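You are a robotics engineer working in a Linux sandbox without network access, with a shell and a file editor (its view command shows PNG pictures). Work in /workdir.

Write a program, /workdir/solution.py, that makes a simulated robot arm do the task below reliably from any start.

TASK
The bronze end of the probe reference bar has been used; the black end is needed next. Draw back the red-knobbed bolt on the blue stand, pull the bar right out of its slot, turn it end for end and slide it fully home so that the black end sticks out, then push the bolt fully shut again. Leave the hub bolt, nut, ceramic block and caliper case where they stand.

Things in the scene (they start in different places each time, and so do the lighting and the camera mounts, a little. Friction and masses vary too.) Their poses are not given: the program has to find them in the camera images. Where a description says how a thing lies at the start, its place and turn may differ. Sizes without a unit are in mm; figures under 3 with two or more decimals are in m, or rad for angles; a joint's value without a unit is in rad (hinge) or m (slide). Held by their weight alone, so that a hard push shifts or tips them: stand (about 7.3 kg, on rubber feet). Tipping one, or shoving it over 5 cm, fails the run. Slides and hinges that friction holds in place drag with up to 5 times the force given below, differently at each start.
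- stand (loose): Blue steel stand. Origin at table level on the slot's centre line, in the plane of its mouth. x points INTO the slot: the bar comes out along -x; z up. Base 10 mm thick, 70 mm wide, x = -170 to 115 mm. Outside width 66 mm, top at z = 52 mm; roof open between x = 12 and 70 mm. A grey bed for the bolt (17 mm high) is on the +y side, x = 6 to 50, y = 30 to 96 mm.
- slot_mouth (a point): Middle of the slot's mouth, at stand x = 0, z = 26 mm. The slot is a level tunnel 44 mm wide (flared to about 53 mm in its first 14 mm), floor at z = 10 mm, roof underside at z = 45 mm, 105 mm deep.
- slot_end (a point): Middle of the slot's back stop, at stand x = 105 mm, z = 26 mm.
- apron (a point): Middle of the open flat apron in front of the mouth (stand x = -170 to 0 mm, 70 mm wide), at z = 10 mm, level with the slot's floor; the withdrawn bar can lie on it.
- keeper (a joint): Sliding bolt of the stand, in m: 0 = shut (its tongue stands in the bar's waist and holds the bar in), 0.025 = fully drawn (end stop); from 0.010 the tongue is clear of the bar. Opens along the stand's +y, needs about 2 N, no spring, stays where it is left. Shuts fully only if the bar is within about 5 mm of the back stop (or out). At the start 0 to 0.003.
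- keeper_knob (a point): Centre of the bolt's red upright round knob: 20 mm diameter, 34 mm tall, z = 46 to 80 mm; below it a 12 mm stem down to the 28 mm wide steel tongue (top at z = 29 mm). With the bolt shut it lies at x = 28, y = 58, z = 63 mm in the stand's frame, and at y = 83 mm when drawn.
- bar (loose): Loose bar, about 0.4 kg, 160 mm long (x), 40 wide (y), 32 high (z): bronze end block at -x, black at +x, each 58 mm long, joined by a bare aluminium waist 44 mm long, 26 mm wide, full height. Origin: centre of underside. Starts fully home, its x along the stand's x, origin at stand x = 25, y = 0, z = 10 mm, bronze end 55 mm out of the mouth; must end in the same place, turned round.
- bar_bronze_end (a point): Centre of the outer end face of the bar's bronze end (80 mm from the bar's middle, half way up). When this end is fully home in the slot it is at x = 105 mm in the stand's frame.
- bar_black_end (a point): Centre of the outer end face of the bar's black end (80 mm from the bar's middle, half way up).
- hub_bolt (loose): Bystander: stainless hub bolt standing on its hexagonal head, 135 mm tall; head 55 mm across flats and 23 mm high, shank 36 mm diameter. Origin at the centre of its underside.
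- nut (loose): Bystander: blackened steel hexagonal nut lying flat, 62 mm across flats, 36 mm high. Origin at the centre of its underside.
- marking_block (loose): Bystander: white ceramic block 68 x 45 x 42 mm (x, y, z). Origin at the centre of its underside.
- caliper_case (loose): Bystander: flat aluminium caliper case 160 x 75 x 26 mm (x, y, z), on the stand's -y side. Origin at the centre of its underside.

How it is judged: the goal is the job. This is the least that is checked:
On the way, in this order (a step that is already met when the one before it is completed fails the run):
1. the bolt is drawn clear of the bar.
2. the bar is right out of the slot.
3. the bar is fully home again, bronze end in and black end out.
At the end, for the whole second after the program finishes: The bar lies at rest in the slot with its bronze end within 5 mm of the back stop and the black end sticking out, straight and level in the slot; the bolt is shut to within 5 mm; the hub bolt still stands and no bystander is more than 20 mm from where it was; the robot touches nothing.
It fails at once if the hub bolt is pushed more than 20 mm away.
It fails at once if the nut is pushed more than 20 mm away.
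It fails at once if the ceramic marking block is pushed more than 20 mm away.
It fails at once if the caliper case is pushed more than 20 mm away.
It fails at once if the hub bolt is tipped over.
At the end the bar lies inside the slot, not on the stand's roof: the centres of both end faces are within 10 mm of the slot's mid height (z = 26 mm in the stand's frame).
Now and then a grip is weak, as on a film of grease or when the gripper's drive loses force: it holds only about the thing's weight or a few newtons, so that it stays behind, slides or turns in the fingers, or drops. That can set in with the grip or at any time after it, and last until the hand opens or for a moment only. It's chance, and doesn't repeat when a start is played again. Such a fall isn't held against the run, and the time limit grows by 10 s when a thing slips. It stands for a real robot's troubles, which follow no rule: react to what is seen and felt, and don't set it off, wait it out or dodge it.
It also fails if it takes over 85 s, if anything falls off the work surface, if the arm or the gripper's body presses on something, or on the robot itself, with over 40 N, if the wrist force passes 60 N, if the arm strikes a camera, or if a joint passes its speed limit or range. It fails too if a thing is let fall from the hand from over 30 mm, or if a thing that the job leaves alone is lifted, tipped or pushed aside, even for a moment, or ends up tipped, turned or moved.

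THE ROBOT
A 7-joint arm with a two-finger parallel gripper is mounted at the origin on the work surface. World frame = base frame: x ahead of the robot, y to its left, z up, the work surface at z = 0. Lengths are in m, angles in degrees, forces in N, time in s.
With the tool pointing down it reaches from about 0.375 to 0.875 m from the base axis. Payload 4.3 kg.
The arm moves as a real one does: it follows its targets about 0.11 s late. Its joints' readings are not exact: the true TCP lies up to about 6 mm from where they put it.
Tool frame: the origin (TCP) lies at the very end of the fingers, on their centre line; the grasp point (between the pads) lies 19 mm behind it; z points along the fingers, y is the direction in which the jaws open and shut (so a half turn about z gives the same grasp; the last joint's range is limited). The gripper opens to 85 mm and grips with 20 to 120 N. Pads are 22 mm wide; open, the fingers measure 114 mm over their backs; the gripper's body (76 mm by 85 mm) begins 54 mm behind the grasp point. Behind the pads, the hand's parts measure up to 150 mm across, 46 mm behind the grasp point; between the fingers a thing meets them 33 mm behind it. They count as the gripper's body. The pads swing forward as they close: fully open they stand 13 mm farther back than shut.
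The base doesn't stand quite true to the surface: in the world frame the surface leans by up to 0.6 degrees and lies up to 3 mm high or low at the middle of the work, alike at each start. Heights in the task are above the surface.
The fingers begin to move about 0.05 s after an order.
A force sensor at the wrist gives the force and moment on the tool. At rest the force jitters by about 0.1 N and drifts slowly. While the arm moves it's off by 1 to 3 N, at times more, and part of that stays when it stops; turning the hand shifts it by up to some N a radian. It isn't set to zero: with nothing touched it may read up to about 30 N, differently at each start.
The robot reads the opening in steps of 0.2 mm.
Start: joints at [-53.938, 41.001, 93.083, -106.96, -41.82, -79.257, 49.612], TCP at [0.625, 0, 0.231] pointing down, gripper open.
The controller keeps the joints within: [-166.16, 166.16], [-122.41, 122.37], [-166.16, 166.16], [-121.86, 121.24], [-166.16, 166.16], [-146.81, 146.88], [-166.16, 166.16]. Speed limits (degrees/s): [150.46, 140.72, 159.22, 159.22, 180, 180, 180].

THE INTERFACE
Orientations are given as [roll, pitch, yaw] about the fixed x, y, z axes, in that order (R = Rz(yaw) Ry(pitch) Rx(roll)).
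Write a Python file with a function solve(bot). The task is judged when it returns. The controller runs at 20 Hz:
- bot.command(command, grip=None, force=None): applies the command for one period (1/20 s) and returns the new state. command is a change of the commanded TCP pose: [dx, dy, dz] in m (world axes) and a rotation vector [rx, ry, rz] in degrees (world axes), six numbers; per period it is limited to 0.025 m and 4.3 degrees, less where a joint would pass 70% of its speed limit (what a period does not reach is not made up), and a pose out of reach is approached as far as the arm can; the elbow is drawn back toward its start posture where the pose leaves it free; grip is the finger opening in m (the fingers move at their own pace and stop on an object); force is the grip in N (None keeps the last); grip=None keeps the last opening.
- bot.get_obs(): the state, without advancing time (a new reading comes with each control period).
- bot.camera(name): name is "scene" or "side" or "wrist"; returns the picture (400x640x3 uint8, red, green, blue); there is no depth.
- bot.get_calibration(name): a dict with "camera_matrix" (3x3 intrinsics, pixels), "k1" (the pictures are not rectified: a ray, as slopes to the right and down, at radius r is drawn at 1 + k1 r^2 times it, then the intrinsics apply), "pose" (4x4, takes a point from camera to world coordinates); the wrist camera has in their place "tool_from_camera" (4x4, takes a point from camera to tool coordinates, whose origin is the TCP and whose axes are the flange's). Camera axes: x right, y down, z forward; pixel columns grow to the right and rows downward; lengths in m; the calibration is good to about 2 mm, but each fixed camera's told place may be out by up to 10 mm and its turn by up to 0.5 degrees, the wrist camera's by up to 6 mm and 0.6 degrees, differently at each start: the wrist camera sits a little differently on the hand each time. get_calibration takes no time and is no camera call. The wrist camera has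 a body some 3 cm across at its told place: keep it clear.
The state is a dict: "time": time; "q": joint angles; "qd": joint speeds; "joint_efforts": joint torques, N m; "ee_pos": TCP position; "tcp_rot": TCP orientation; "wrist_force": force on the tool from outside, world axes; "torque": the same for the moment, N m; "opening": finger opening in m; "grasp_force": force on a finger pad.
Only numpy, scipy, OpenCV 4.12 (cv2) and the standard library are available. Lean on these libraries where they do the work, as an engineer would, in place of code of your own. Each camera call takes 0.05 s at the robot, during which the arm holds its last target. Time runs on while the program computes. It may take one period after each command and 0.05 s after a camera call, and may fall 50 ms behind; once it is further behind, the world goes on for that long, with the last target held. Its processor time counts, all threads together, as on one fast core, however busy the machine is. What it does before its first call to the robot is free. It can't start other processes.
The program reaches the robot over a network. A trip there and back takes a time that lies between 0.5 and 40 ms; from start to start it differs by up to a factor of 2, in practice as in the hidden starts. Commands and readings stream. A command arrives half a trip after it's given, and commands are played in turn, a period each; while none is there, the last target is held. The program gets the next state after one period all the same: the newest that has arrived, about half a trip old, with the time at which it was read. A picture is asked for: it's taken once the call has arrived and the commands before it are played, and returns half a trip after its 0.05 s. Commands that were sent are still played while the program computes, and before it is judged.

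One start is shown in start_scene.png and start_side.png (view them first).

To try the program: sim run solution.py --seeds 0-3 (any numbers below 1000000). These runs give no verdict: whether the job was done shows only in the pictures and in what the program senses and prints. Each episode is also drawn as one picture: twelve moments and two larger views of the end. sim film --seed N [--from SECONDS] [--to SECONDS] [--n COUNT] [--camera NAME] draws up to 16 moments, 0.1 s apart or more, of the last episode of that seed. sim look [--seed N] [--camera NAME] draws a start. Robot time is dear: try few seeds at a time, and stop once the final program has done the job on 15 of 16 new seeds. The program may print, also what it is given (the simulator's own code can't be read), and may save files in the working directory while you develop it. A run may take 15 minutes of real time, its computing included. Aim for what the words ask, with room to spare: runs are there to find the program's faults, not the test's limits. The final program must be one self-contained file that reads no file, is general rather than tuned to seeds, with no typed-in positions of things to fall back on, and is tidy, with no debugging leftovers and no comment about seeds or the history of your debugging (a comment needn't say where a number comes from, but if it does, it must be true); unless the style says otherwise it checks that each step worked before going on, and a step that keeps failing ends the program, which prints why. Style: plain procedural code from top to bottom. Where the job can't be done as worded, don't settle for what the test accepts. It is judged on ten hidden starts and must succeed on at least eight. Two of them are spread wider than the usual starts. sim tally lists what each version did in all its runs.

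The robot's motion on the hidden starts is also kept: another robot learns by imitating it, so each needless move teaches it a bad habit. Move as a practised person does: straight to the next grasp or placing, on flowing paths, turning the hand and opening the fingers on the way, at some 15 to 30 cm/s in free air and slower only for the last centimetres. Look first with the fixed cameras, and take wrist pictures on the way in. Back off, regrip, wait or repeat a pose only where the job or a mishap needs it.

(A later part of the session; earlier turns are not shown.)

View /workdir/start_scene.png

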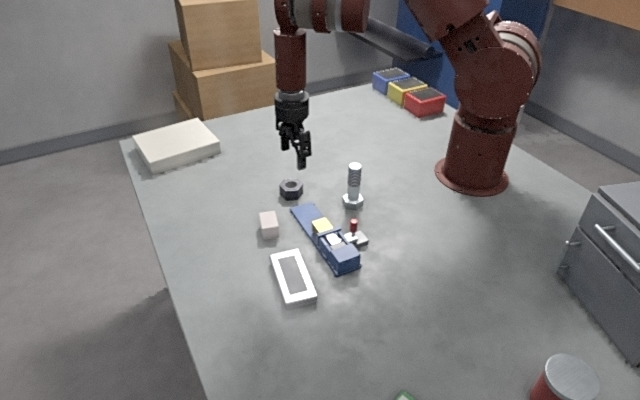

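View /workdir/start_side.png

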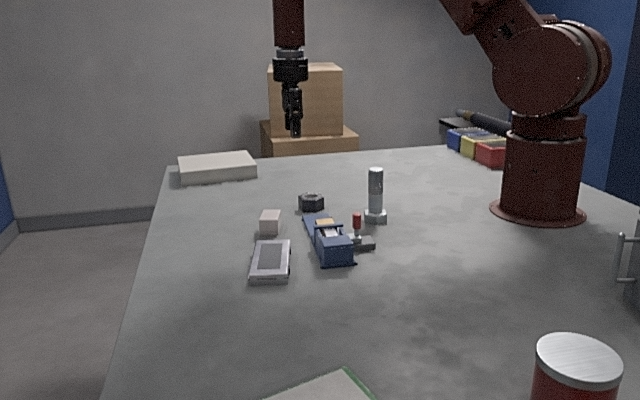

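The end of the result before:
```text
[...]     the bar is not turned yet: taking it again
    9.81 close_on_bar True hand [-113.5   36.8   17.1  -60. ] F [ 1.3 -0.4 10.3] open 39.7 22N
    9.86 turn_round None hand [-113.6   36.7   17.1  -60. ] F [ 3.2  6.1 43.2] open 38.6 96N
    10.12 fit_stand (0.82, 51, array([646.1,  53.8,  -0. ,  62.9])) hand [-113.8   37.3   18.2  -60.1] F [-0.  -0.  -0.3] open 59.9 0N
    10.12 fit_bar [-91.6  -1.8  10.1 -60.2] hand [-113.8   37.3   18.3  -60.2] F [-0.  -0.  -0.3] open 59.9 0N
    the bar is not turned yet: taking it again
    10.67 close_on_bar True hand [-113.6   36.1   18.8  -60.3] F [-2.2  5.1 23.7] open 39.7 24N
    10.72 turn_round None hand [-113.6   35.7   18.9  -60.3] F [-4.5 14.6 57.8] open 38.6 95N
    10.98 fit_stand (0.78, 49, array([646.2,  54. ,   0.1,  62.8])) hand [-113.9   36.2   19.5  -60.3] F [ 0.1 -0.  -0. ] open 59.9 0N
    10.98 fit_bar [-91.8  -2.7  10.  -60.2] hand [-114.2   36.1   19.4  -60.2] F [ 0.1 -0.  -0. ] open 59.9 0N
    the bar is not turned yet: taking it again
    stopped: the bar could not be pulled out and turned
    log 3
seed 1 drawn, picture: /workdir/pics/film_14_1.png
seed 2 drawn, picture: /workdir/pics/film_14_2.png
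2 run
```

View /workdir/a.png

```bash
cd /workdir; cat > pr.py <<'E'
import pickle,sys,numpy as np
np.set_printoptions(precision=1,suppress=True,linewidth=200)
L,P=pickle.load(open(f'logs/{sys.argv[1]}.pkl','rb'))
for o in L:
    if float(sys.argv[2])<o['time']<float(sys.argv[3]):
        y=o['stand'][3]+o['bar'][3];t=o['tq']
        print(f"{o['time']:.2f}",o['place']*[1e3,1e3,1e3,57.3],o['hand']*[1e3,1e3,1e3,57.3],o['felt'],np.array([t[0]*np.cos(y)+t[1]*np.sin(y),-t[0]*np.sin(y)+t[1]*np.cos(y),t[2]])*100,o['give']*1e3,f"{o['opening']*1e3:.1f} {o['grasp_force']:.0f}")
E
python3 pr.py 2 9.4 11; echo; python3 pr.py 3 5.7 8.2
```

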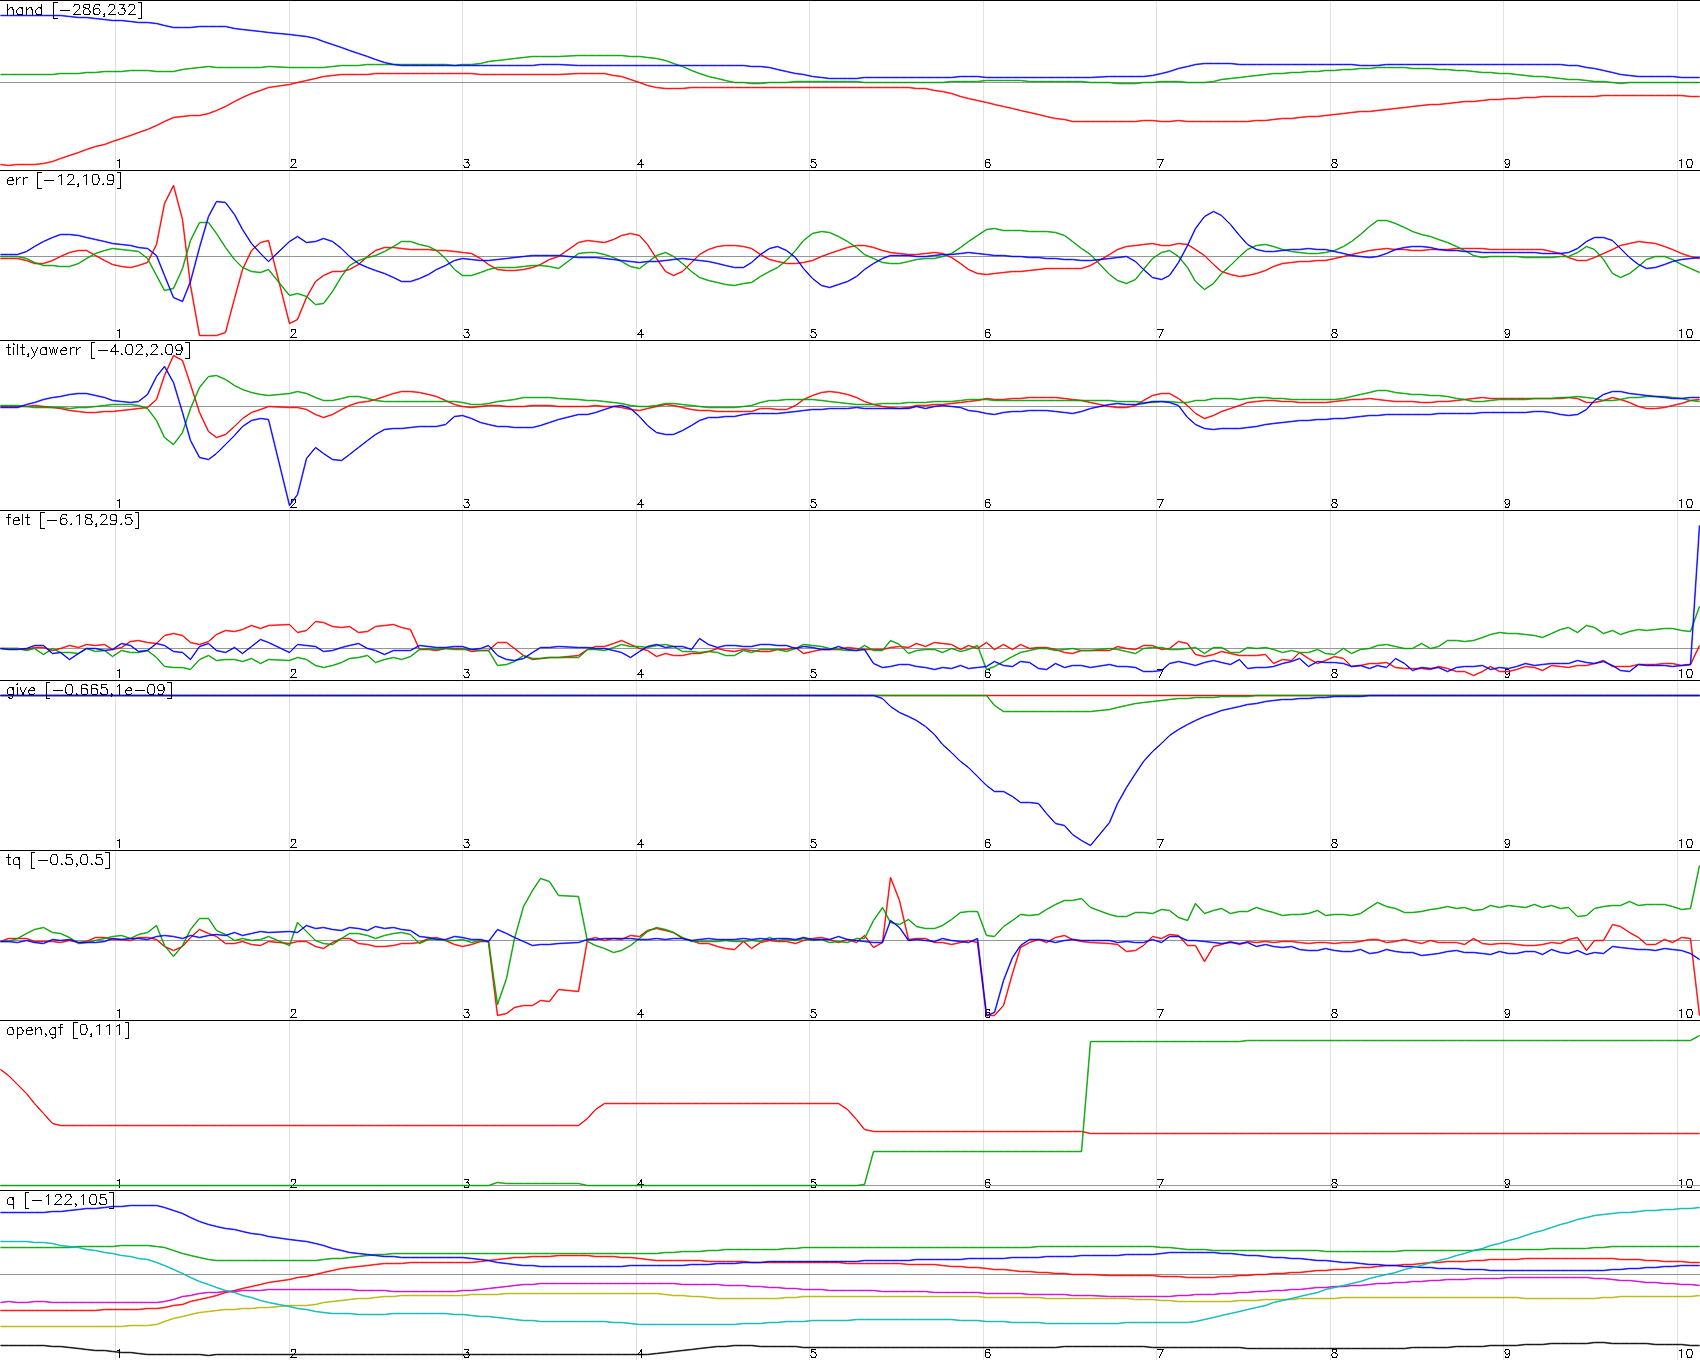

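```text
9.43 [ -48.     1.8   40.2 -178.3] [ -49.1    7.7   56.3 -172.3] [-3.8  3.9 -2.8] [ 2.  15.5 -7.1] [ 0. -0. -0.] 38.4 106
9.47 [ -48.     0.7   33.1 -179.4] [ -48.9    6.    52.1 -175.2] [-3.8  5.5 -3.2] [-6.7 16.2 -9.8] [ 0. -0. -0.] 38.4 106
9.53 [ -48.     0.2   27.4 -179.9] [ -48.3    3.7   46.  -177.2] [-3.5  5.1 -3.6] [-0.5 21.2 -8. ] [ 0. -0. -0.] 38.4 106
9.57 [ -48.    0.   24. -180.] [ -47.6    0.6   38.8 -178.5] [-2.7  3.7 -2.9] [-0.1 22.2 -8.9] [ 0. -0. -0.] 38.4 106
9.62 [ -48.     0.    22.5 -180. ] [ -47.    -2.2   32.1 -179.1] [-4.1  4.3 -3.9] [10.5 22.7 -4.5] [ 0. -0. -0.] 38.4 106
9.68 [ -48.     0.    21.9 -180. ] [ -46.4   -3.1   26.6 -179.4] [-4.1  3.5 -5.2] [ 8.9 23.1 -5.1] [ 0. -0. -0.] 38.4 106
9.72 [ -48.     0.    21.1 -180. ] [ -46.    -2.6   22.9 -179.5] [-4.1  4.3 -5.3] [ 5.1 25.6 -5.8] [ 0. -0. -0.] 38.4 106
9.78 [ -48.     0.    20.2 -180. ] [ -45.8   -1.5   20.9 -179.5] [-3.8  4.6 -3.6] [ 1.8 22.8 -6.4] [ 0. -0. -0.] 38.4 106
9.82 [ -48.     0.    19.2 -180. ] [ -45.8   -0.4   19.6 -179.6] [-3.6  4.5 -3.8] [-3.2 23.8 -6.3] [ 0. -0. -0.] 38.4 106
9.88 [ -48.     0.    18.2 -180. ] [ -46.     0.    18.9 -179.6] [-3.8  4.7 -3.8] [-3.3 23.4 -7. ] [ 0. -0. -0.] 38.4 106
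9.93 [ -48.     0.    17.2 -180. ] [ -46.5   -0.    18.4 -179.7] [-3.6  4.8 -4. ] [ 0.  23.6 -5.6] [ 0. -0. -0.] 38.4 106
9.97 [ -48.     0.    16.2 -180. ] [ -46.9   -0.4   17.9 -179.7] [-3.6  4.9 -4.1] [-1.4 22.4 -6.2] [ 0. -0. -0.] 38.4 106
10.03 [ -48.     0.    15.2 -180. ] [ -47.5   -1.2   17.1 -179.7] [-3.9  4.5 -3.9] [ 1.4 20.4 -6.9] [ 0. -0. -0.] 38.4 106
10.07 [ -48.     0.    14.4 -180. ] [ -47.9   -1.9   16.2 -179.7] [-3.8  4.1 -3.6] [ 0.7 21.2 -9.2] [ 0. -0. -0.] 38.4 106
10.12 [ -48.     0.    13.7 -180. ] [ -48.3   -2.4   15.5 -179.6] [ 0.8 10.2 29.5] [-63.7  63.8 -12.8] [ 0. -0. -0.] 38.4 111

5.72 [-136.    0.   18.    0.] [-135.7   -1.6   18.1   -0.2] [-1.2 -0.7 -3.2] [-2.4 29.3 -0.1] [ 0.   0.3 -0.6] 39.7 24
5.77 [-136.    0.   18.    0.] [-137.9   -1.8   18.1   -0.2] [-1.4 -0.4 -3.2] [-1.8 28.7  0.9] [ 0.   0.3 -0.6] 39.7 24
5.82 [-136.    0.   18.    0.] [-138.3   -1.9   18.2   -0.2] [-0.2 -0.6 -3.4] [-7.9 18.3 -1.6] [ 0.   0.3 -0.6] 38.4 106
5.93 [-136.     0.    18.2    0. ] [-138.    -2.    18.2   -0.1] [-0.1 -0.  -3.5] [-1.4 17.3  0.3] [ 0.   0.3 -0.5] 38.4 106
5.98 [-136.     0.    19.5    0. ] [-138.    -1.9   18.2   -0.1] [-0.1 -0.  -3.5] [-1.3 17.3  2.2] [ 0.   0.2 -0.4] 38.4 106
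6.03 [-136.     0.    22.8    0. ] [-138.    -1.9   18.2   -0.1] [-0.  -0.1 -3.1] [-5.7 19.4 -0.2] [ 0.   0.2 -0.4] 38.4 106
6.08 [-136.     0.    28.1    0. ] [-137.8   -1.1   18.2   -0.1] [-1.1 -0.1 -4.1] [-5.4 25.9 -0.7] [ 0.   0.2 -0.3] 38.4 106
6.13 [-136.    0.   35.   -0.] [-136.5    0.3   19.4   -0. ] [-0.6 -0.3 -5. ] [-6.2 22.5 -1.5] [ 0.   0.1 -0.3] 38.4 106
6.18 [-136.     0.1   42.5   -0.1] [-134.7    2.    22.9    0.1] [ 0.7  0.4 -5.1] [-2.5 15.   1.6] [ 0.   0.1 -0.2] 38.4 106
6.23 [-136.     0.4   49.3   -0.6] [-133.7    3.7   28.8    0.2] [-0.3  0.3 -4.8] [-0.1 18.7  1.8] [ 0.   0.1 -0.2] 38.4 106
6.28 [-136.     1.3   54.5   -1.7] [-133.     4.5   36.6    0.1] [-0.7  0.2 -4.2] [ 0.7 19.3  2.9] [ 0.   0.1 -0.2] 38.4 106
6.33 [-135.9    2.9   57.6   -3.7] [-132.     4.7   44.8   -0.3] [ 0.5  0.5 -3.6] [-0.9 16.5  1.3] [ 0.   0.1 -0.1] 38.4 106
6.38 [-135.7    5.    58.8   -6.6] [-131.1    4.4   52.2   -1.3] [ 0.3  0.6 -3.8] [-0.6 14.   1.6] [ 0.   0.1 -0.1] 38.4 106
6.43 [-135.3    7.7   59.   -10.1] [-131.6    4.2   57.7   -3.3] [ 1.1 -0.1 -3.4] [3.9 7.9 2.3] [ 0.   0.1 -0.1] 38.4 106
6.48 [-134.7   10.6   59.   -13.9] [-132.9    4.2   61.4   -6. ] [ 0.7 -0.1 -1.9] [-1.8 18.1  1.7] [ 0.   0.  -0.1] 38.4 106
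6.53 [-133.9   13.5   59.   -17.8] [-133.2    4.3   63.2   -9.4] [-0.1 -2.6 -2.8] [-8.4 13.2  0.4] [ 0.   0.  -0.1] 38.4 106
6.58 [-132.9   16.3   59.   -21.7] [-133.1    5.4   63.4  -13.2] [-0.2 -2.  -3.7] [-10.2   9.2  -0.8] [ 0.   0.  -0.1] 38.4 106
6.63 [-131.7   19.    59.   -25.6] [-133.2    7.9   62.7  -17.1] [-1.7 -0.6 -3.8] [-9.   8.9  0.3] [ 0.   0.  -0.1] 38.4 106
6.68 [-130.3   21.7   59.   -29.5] [-133.6   11.4   61.7  -21. ] [-0.5 -0.3 -5.1] [-7.3 13.4  1.5] [ 0.  0. -0.] 38.4 106
6.73 [-128.7   24.2   59.   -33.4] [-133.2   15.2   61.   -24.8] [ 0.3 -1.7 -4.7] [-4.7 17.   0.7] [ 0.  0. -0.] 38.4 106
6.78 [-127.    26.7   59.   -37.3] [-132.1   18.7   60.6  -28.6] [-0.  -0.9 -4.4] [-1.1 15.   1.4] [ 0.  0. -0.] 38.4 106
6.83 [-125.1   29.    59.   -41.2] [-130.3   21.6   60.5  -32.5] [-0.3 -1.5 -3.4] [-0.2 12.3  2.5] [ 0.  0. -0.] 38.4 106
6.88 [-123.1   31.2   59.   -45.1] [-128.1   24.2   60.6  -36.3] [-0.8 -1.4 -2.3] [-0.7 10.4  1. ] [ 0.  0. -0.] 38.4 106
6.93 [-120.9   33.2   59.   -49. ] [-125.9   26.6   60.7  -40.2] [-0.5 -1.1 -2.3] [0.2 5.2 0.5] [ 0.  0. -0.] 38.4 106
6.98 [-118.5   35.1   59.   -52.9] [-123.7   29.1   60.6  -44. ] [-1.  -1.8 -2.8] [-0.7  4.6 -0.2] [ 0.  0. -0.] 38.4 106
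7.03 [-116.1   36.8   59.   -56.8] [-121.6   31.9   60.4  -47.8] [-0.1 -0.7 -3.4] [2.5 3.6 1.1] [ 0.  0. -0.] 38.4 106
7.08 [-113.5   38.4   59.   -60.7] [-119.7   35.1   59.8  -51.7] [-0.5 -0.8 -2.9] [1.2 3.7 1. ] [ 0.  0. -0.] 38.4 106
7.13 [-113.5   38.4   59.   -60.7] [-118.    38.4   59.1  -55.5] [-0.4 -2.  -3.4] [3.  6.1 1.7] [ 0.  0. -0.] 38.4 106
7.18 [-113.5   38.4   58.6  -60.7] [-116.6   41.    58.5  -58.2] [-0.8 -0.5 -3.8] [ 8.9  8.7 -0.7] [ 0.  0. -0.] 38.4 106
7.23 [-113.5   38.4   57.8  -60.7] [-116.    42.2   58.3  -59.3] [-1.1 -0.1 -3.4] [9.2 8.6 2.8] [ 0.  0. -0.] 38.4 106
7.28 [-113.5   38.4   56.3  -60.7] [-115.4   42.2   58.3  -59.9] [-1.8 -0.2 -3.6] [ 4.1 11.8  2.6] [ 0.   0.  -0.1] 38.4 106
7.33 [-113.5   38.4   54.1  -60.7] [-114.6   41.5   58.4  -60.2] [-2.2 -0.4 -3.7] [-5.4  9.   0.1] [ 0.   0.  -0.1] 38.4 106
7.38 [-113.5   38.4   51.5  -60.7] [-113.3   40.5   57.9  -60.4] [-1.6 -0.1 -3.2] [-0.1  6.2  2.2] [ 0.   0.  -0.1] 38.4 106
7.43 [-113.5   38.4   48.5  -60.7] [-112.2   38.9   56.6  -60.4] [-1.4 -0.9 -2.6] [5.4 0.4 3.6] [ 0.   0.  -0.1] 38.4 106
7.48 [-113.5   38.4   45.5  -60.7] [-112.1   37.4   54.2  -60.5] [-0.8 -1.4 -2.9] [ 6.4 -2.4  5. ] [ 0.   0.  -0.1] 38.4 106
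7.53 [-113.5   38.4   42.5  -60.7] [-112.8   36.7   50.7  -60.6] [-0.9 -1.4 -2.9] [ 3.7 -2.3  4.1] [ 0.   0.  -0.1] 38.4 106
7.58 [-113.5   38.4   39.5  -60.7] [-114.1   36.7   46.6  -60.7] [-1.4 -1.5 -2.6] [2.4 2.8 3. ] [ 0.   0.  -0.1] 38.4 106
7.63 [-113.5   38.4   36.5  -60.7] [-115.1   36.9   42.4  -60.8] [-1.5 -1.2 -3.6] [1.3 5.4 2.8] [ 0.   0.  -0.1] 38.4 106
7.68 [-113.5   38.4   33.5  -60.7] [-115.6   37.3   38.6  -60.9] [-2.  -1.2 -3.6] [1.  5.9 1.7] [ 0.   0.  -0.1] 38.4 106
7.73 [-113.5   38.4   30.5  -60.7] [-115.3   37.4   35.2  -60.9] [-1.6 -0.5 -4.2] [1.4 6.3 1.2] [ 0.   0.  -0.1] 38.4 106
7.78 [-113.5   38.4   27.5  -60.7] [-114.6   37.4   32.3  -60.8] [-1.5  0.1 -4.2] [4.5 5.3 1.9] [ 0.   0.  -0.2] 38.4 106
7.83 [-113.5   38.4   24.5  -60.7] [-113.7   37.3   29.7  -60.7] [-2.3 -0.8 -3.7] [5.8 5.3 2.8] [ 0.   0.  -0.2] 38.4 106
7.88 [-113.5   38.4   21.9  -60.7] [-112.9   37.    27.2  -60.7] [-1.8 -0.7 -3.2] [5.8 2.9 3.7] [ 0.   0.  -0.2] 38.4 106
7.93 [-113.5   38.4   19.7  -60.7] [-112.5   36.8   24.7  -60.6] [-1.4 -0.4 -3.5] [5.5 4.  2.8] [ 0.   0.  -0.2] 38.4 106
7.98 [-113.5   38.4   18.2  -60.7] [-112.3   36.6   22.2  -60.6] [-0.9 -0.3 -3.1] [4.4 2.1 3.1] [ 0.   0.  -0.2] 38.4 106
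8.03 [-113.5   38.4   17.4  -60.7] [-112.6   36.6   19.9  -60.6] [-0.9 -0.5 -3.4] [3.7 4.6 3.4] [ 0.   0.  -0.2] 38.4 106
8.08 [-113.5   38.4   17.   -60.7] [-112.9   36.7   18.1  -60.6] [-0.9 -0.4 -3.5] [3.6 3.3 2.6] [ 0.   0.  -0.2] 38.4 106
8.13 [-113.5   38.4   17.   -60.7] [-113.2   36.8   16.8  -60.7] [-1.2 -0.6 -3.6] [4.1 5.7 2.7] [ 0.   0.  -0.2] 38.4 106
8.18 [-113.5   38.4   17.   -60.7] [-113.3   36.9   16.3  -60.7] [-1.4 -0.8 -3.7] [3.2 5.8 2.8] [ 0.   0.  -0.3] 38.4 106
```

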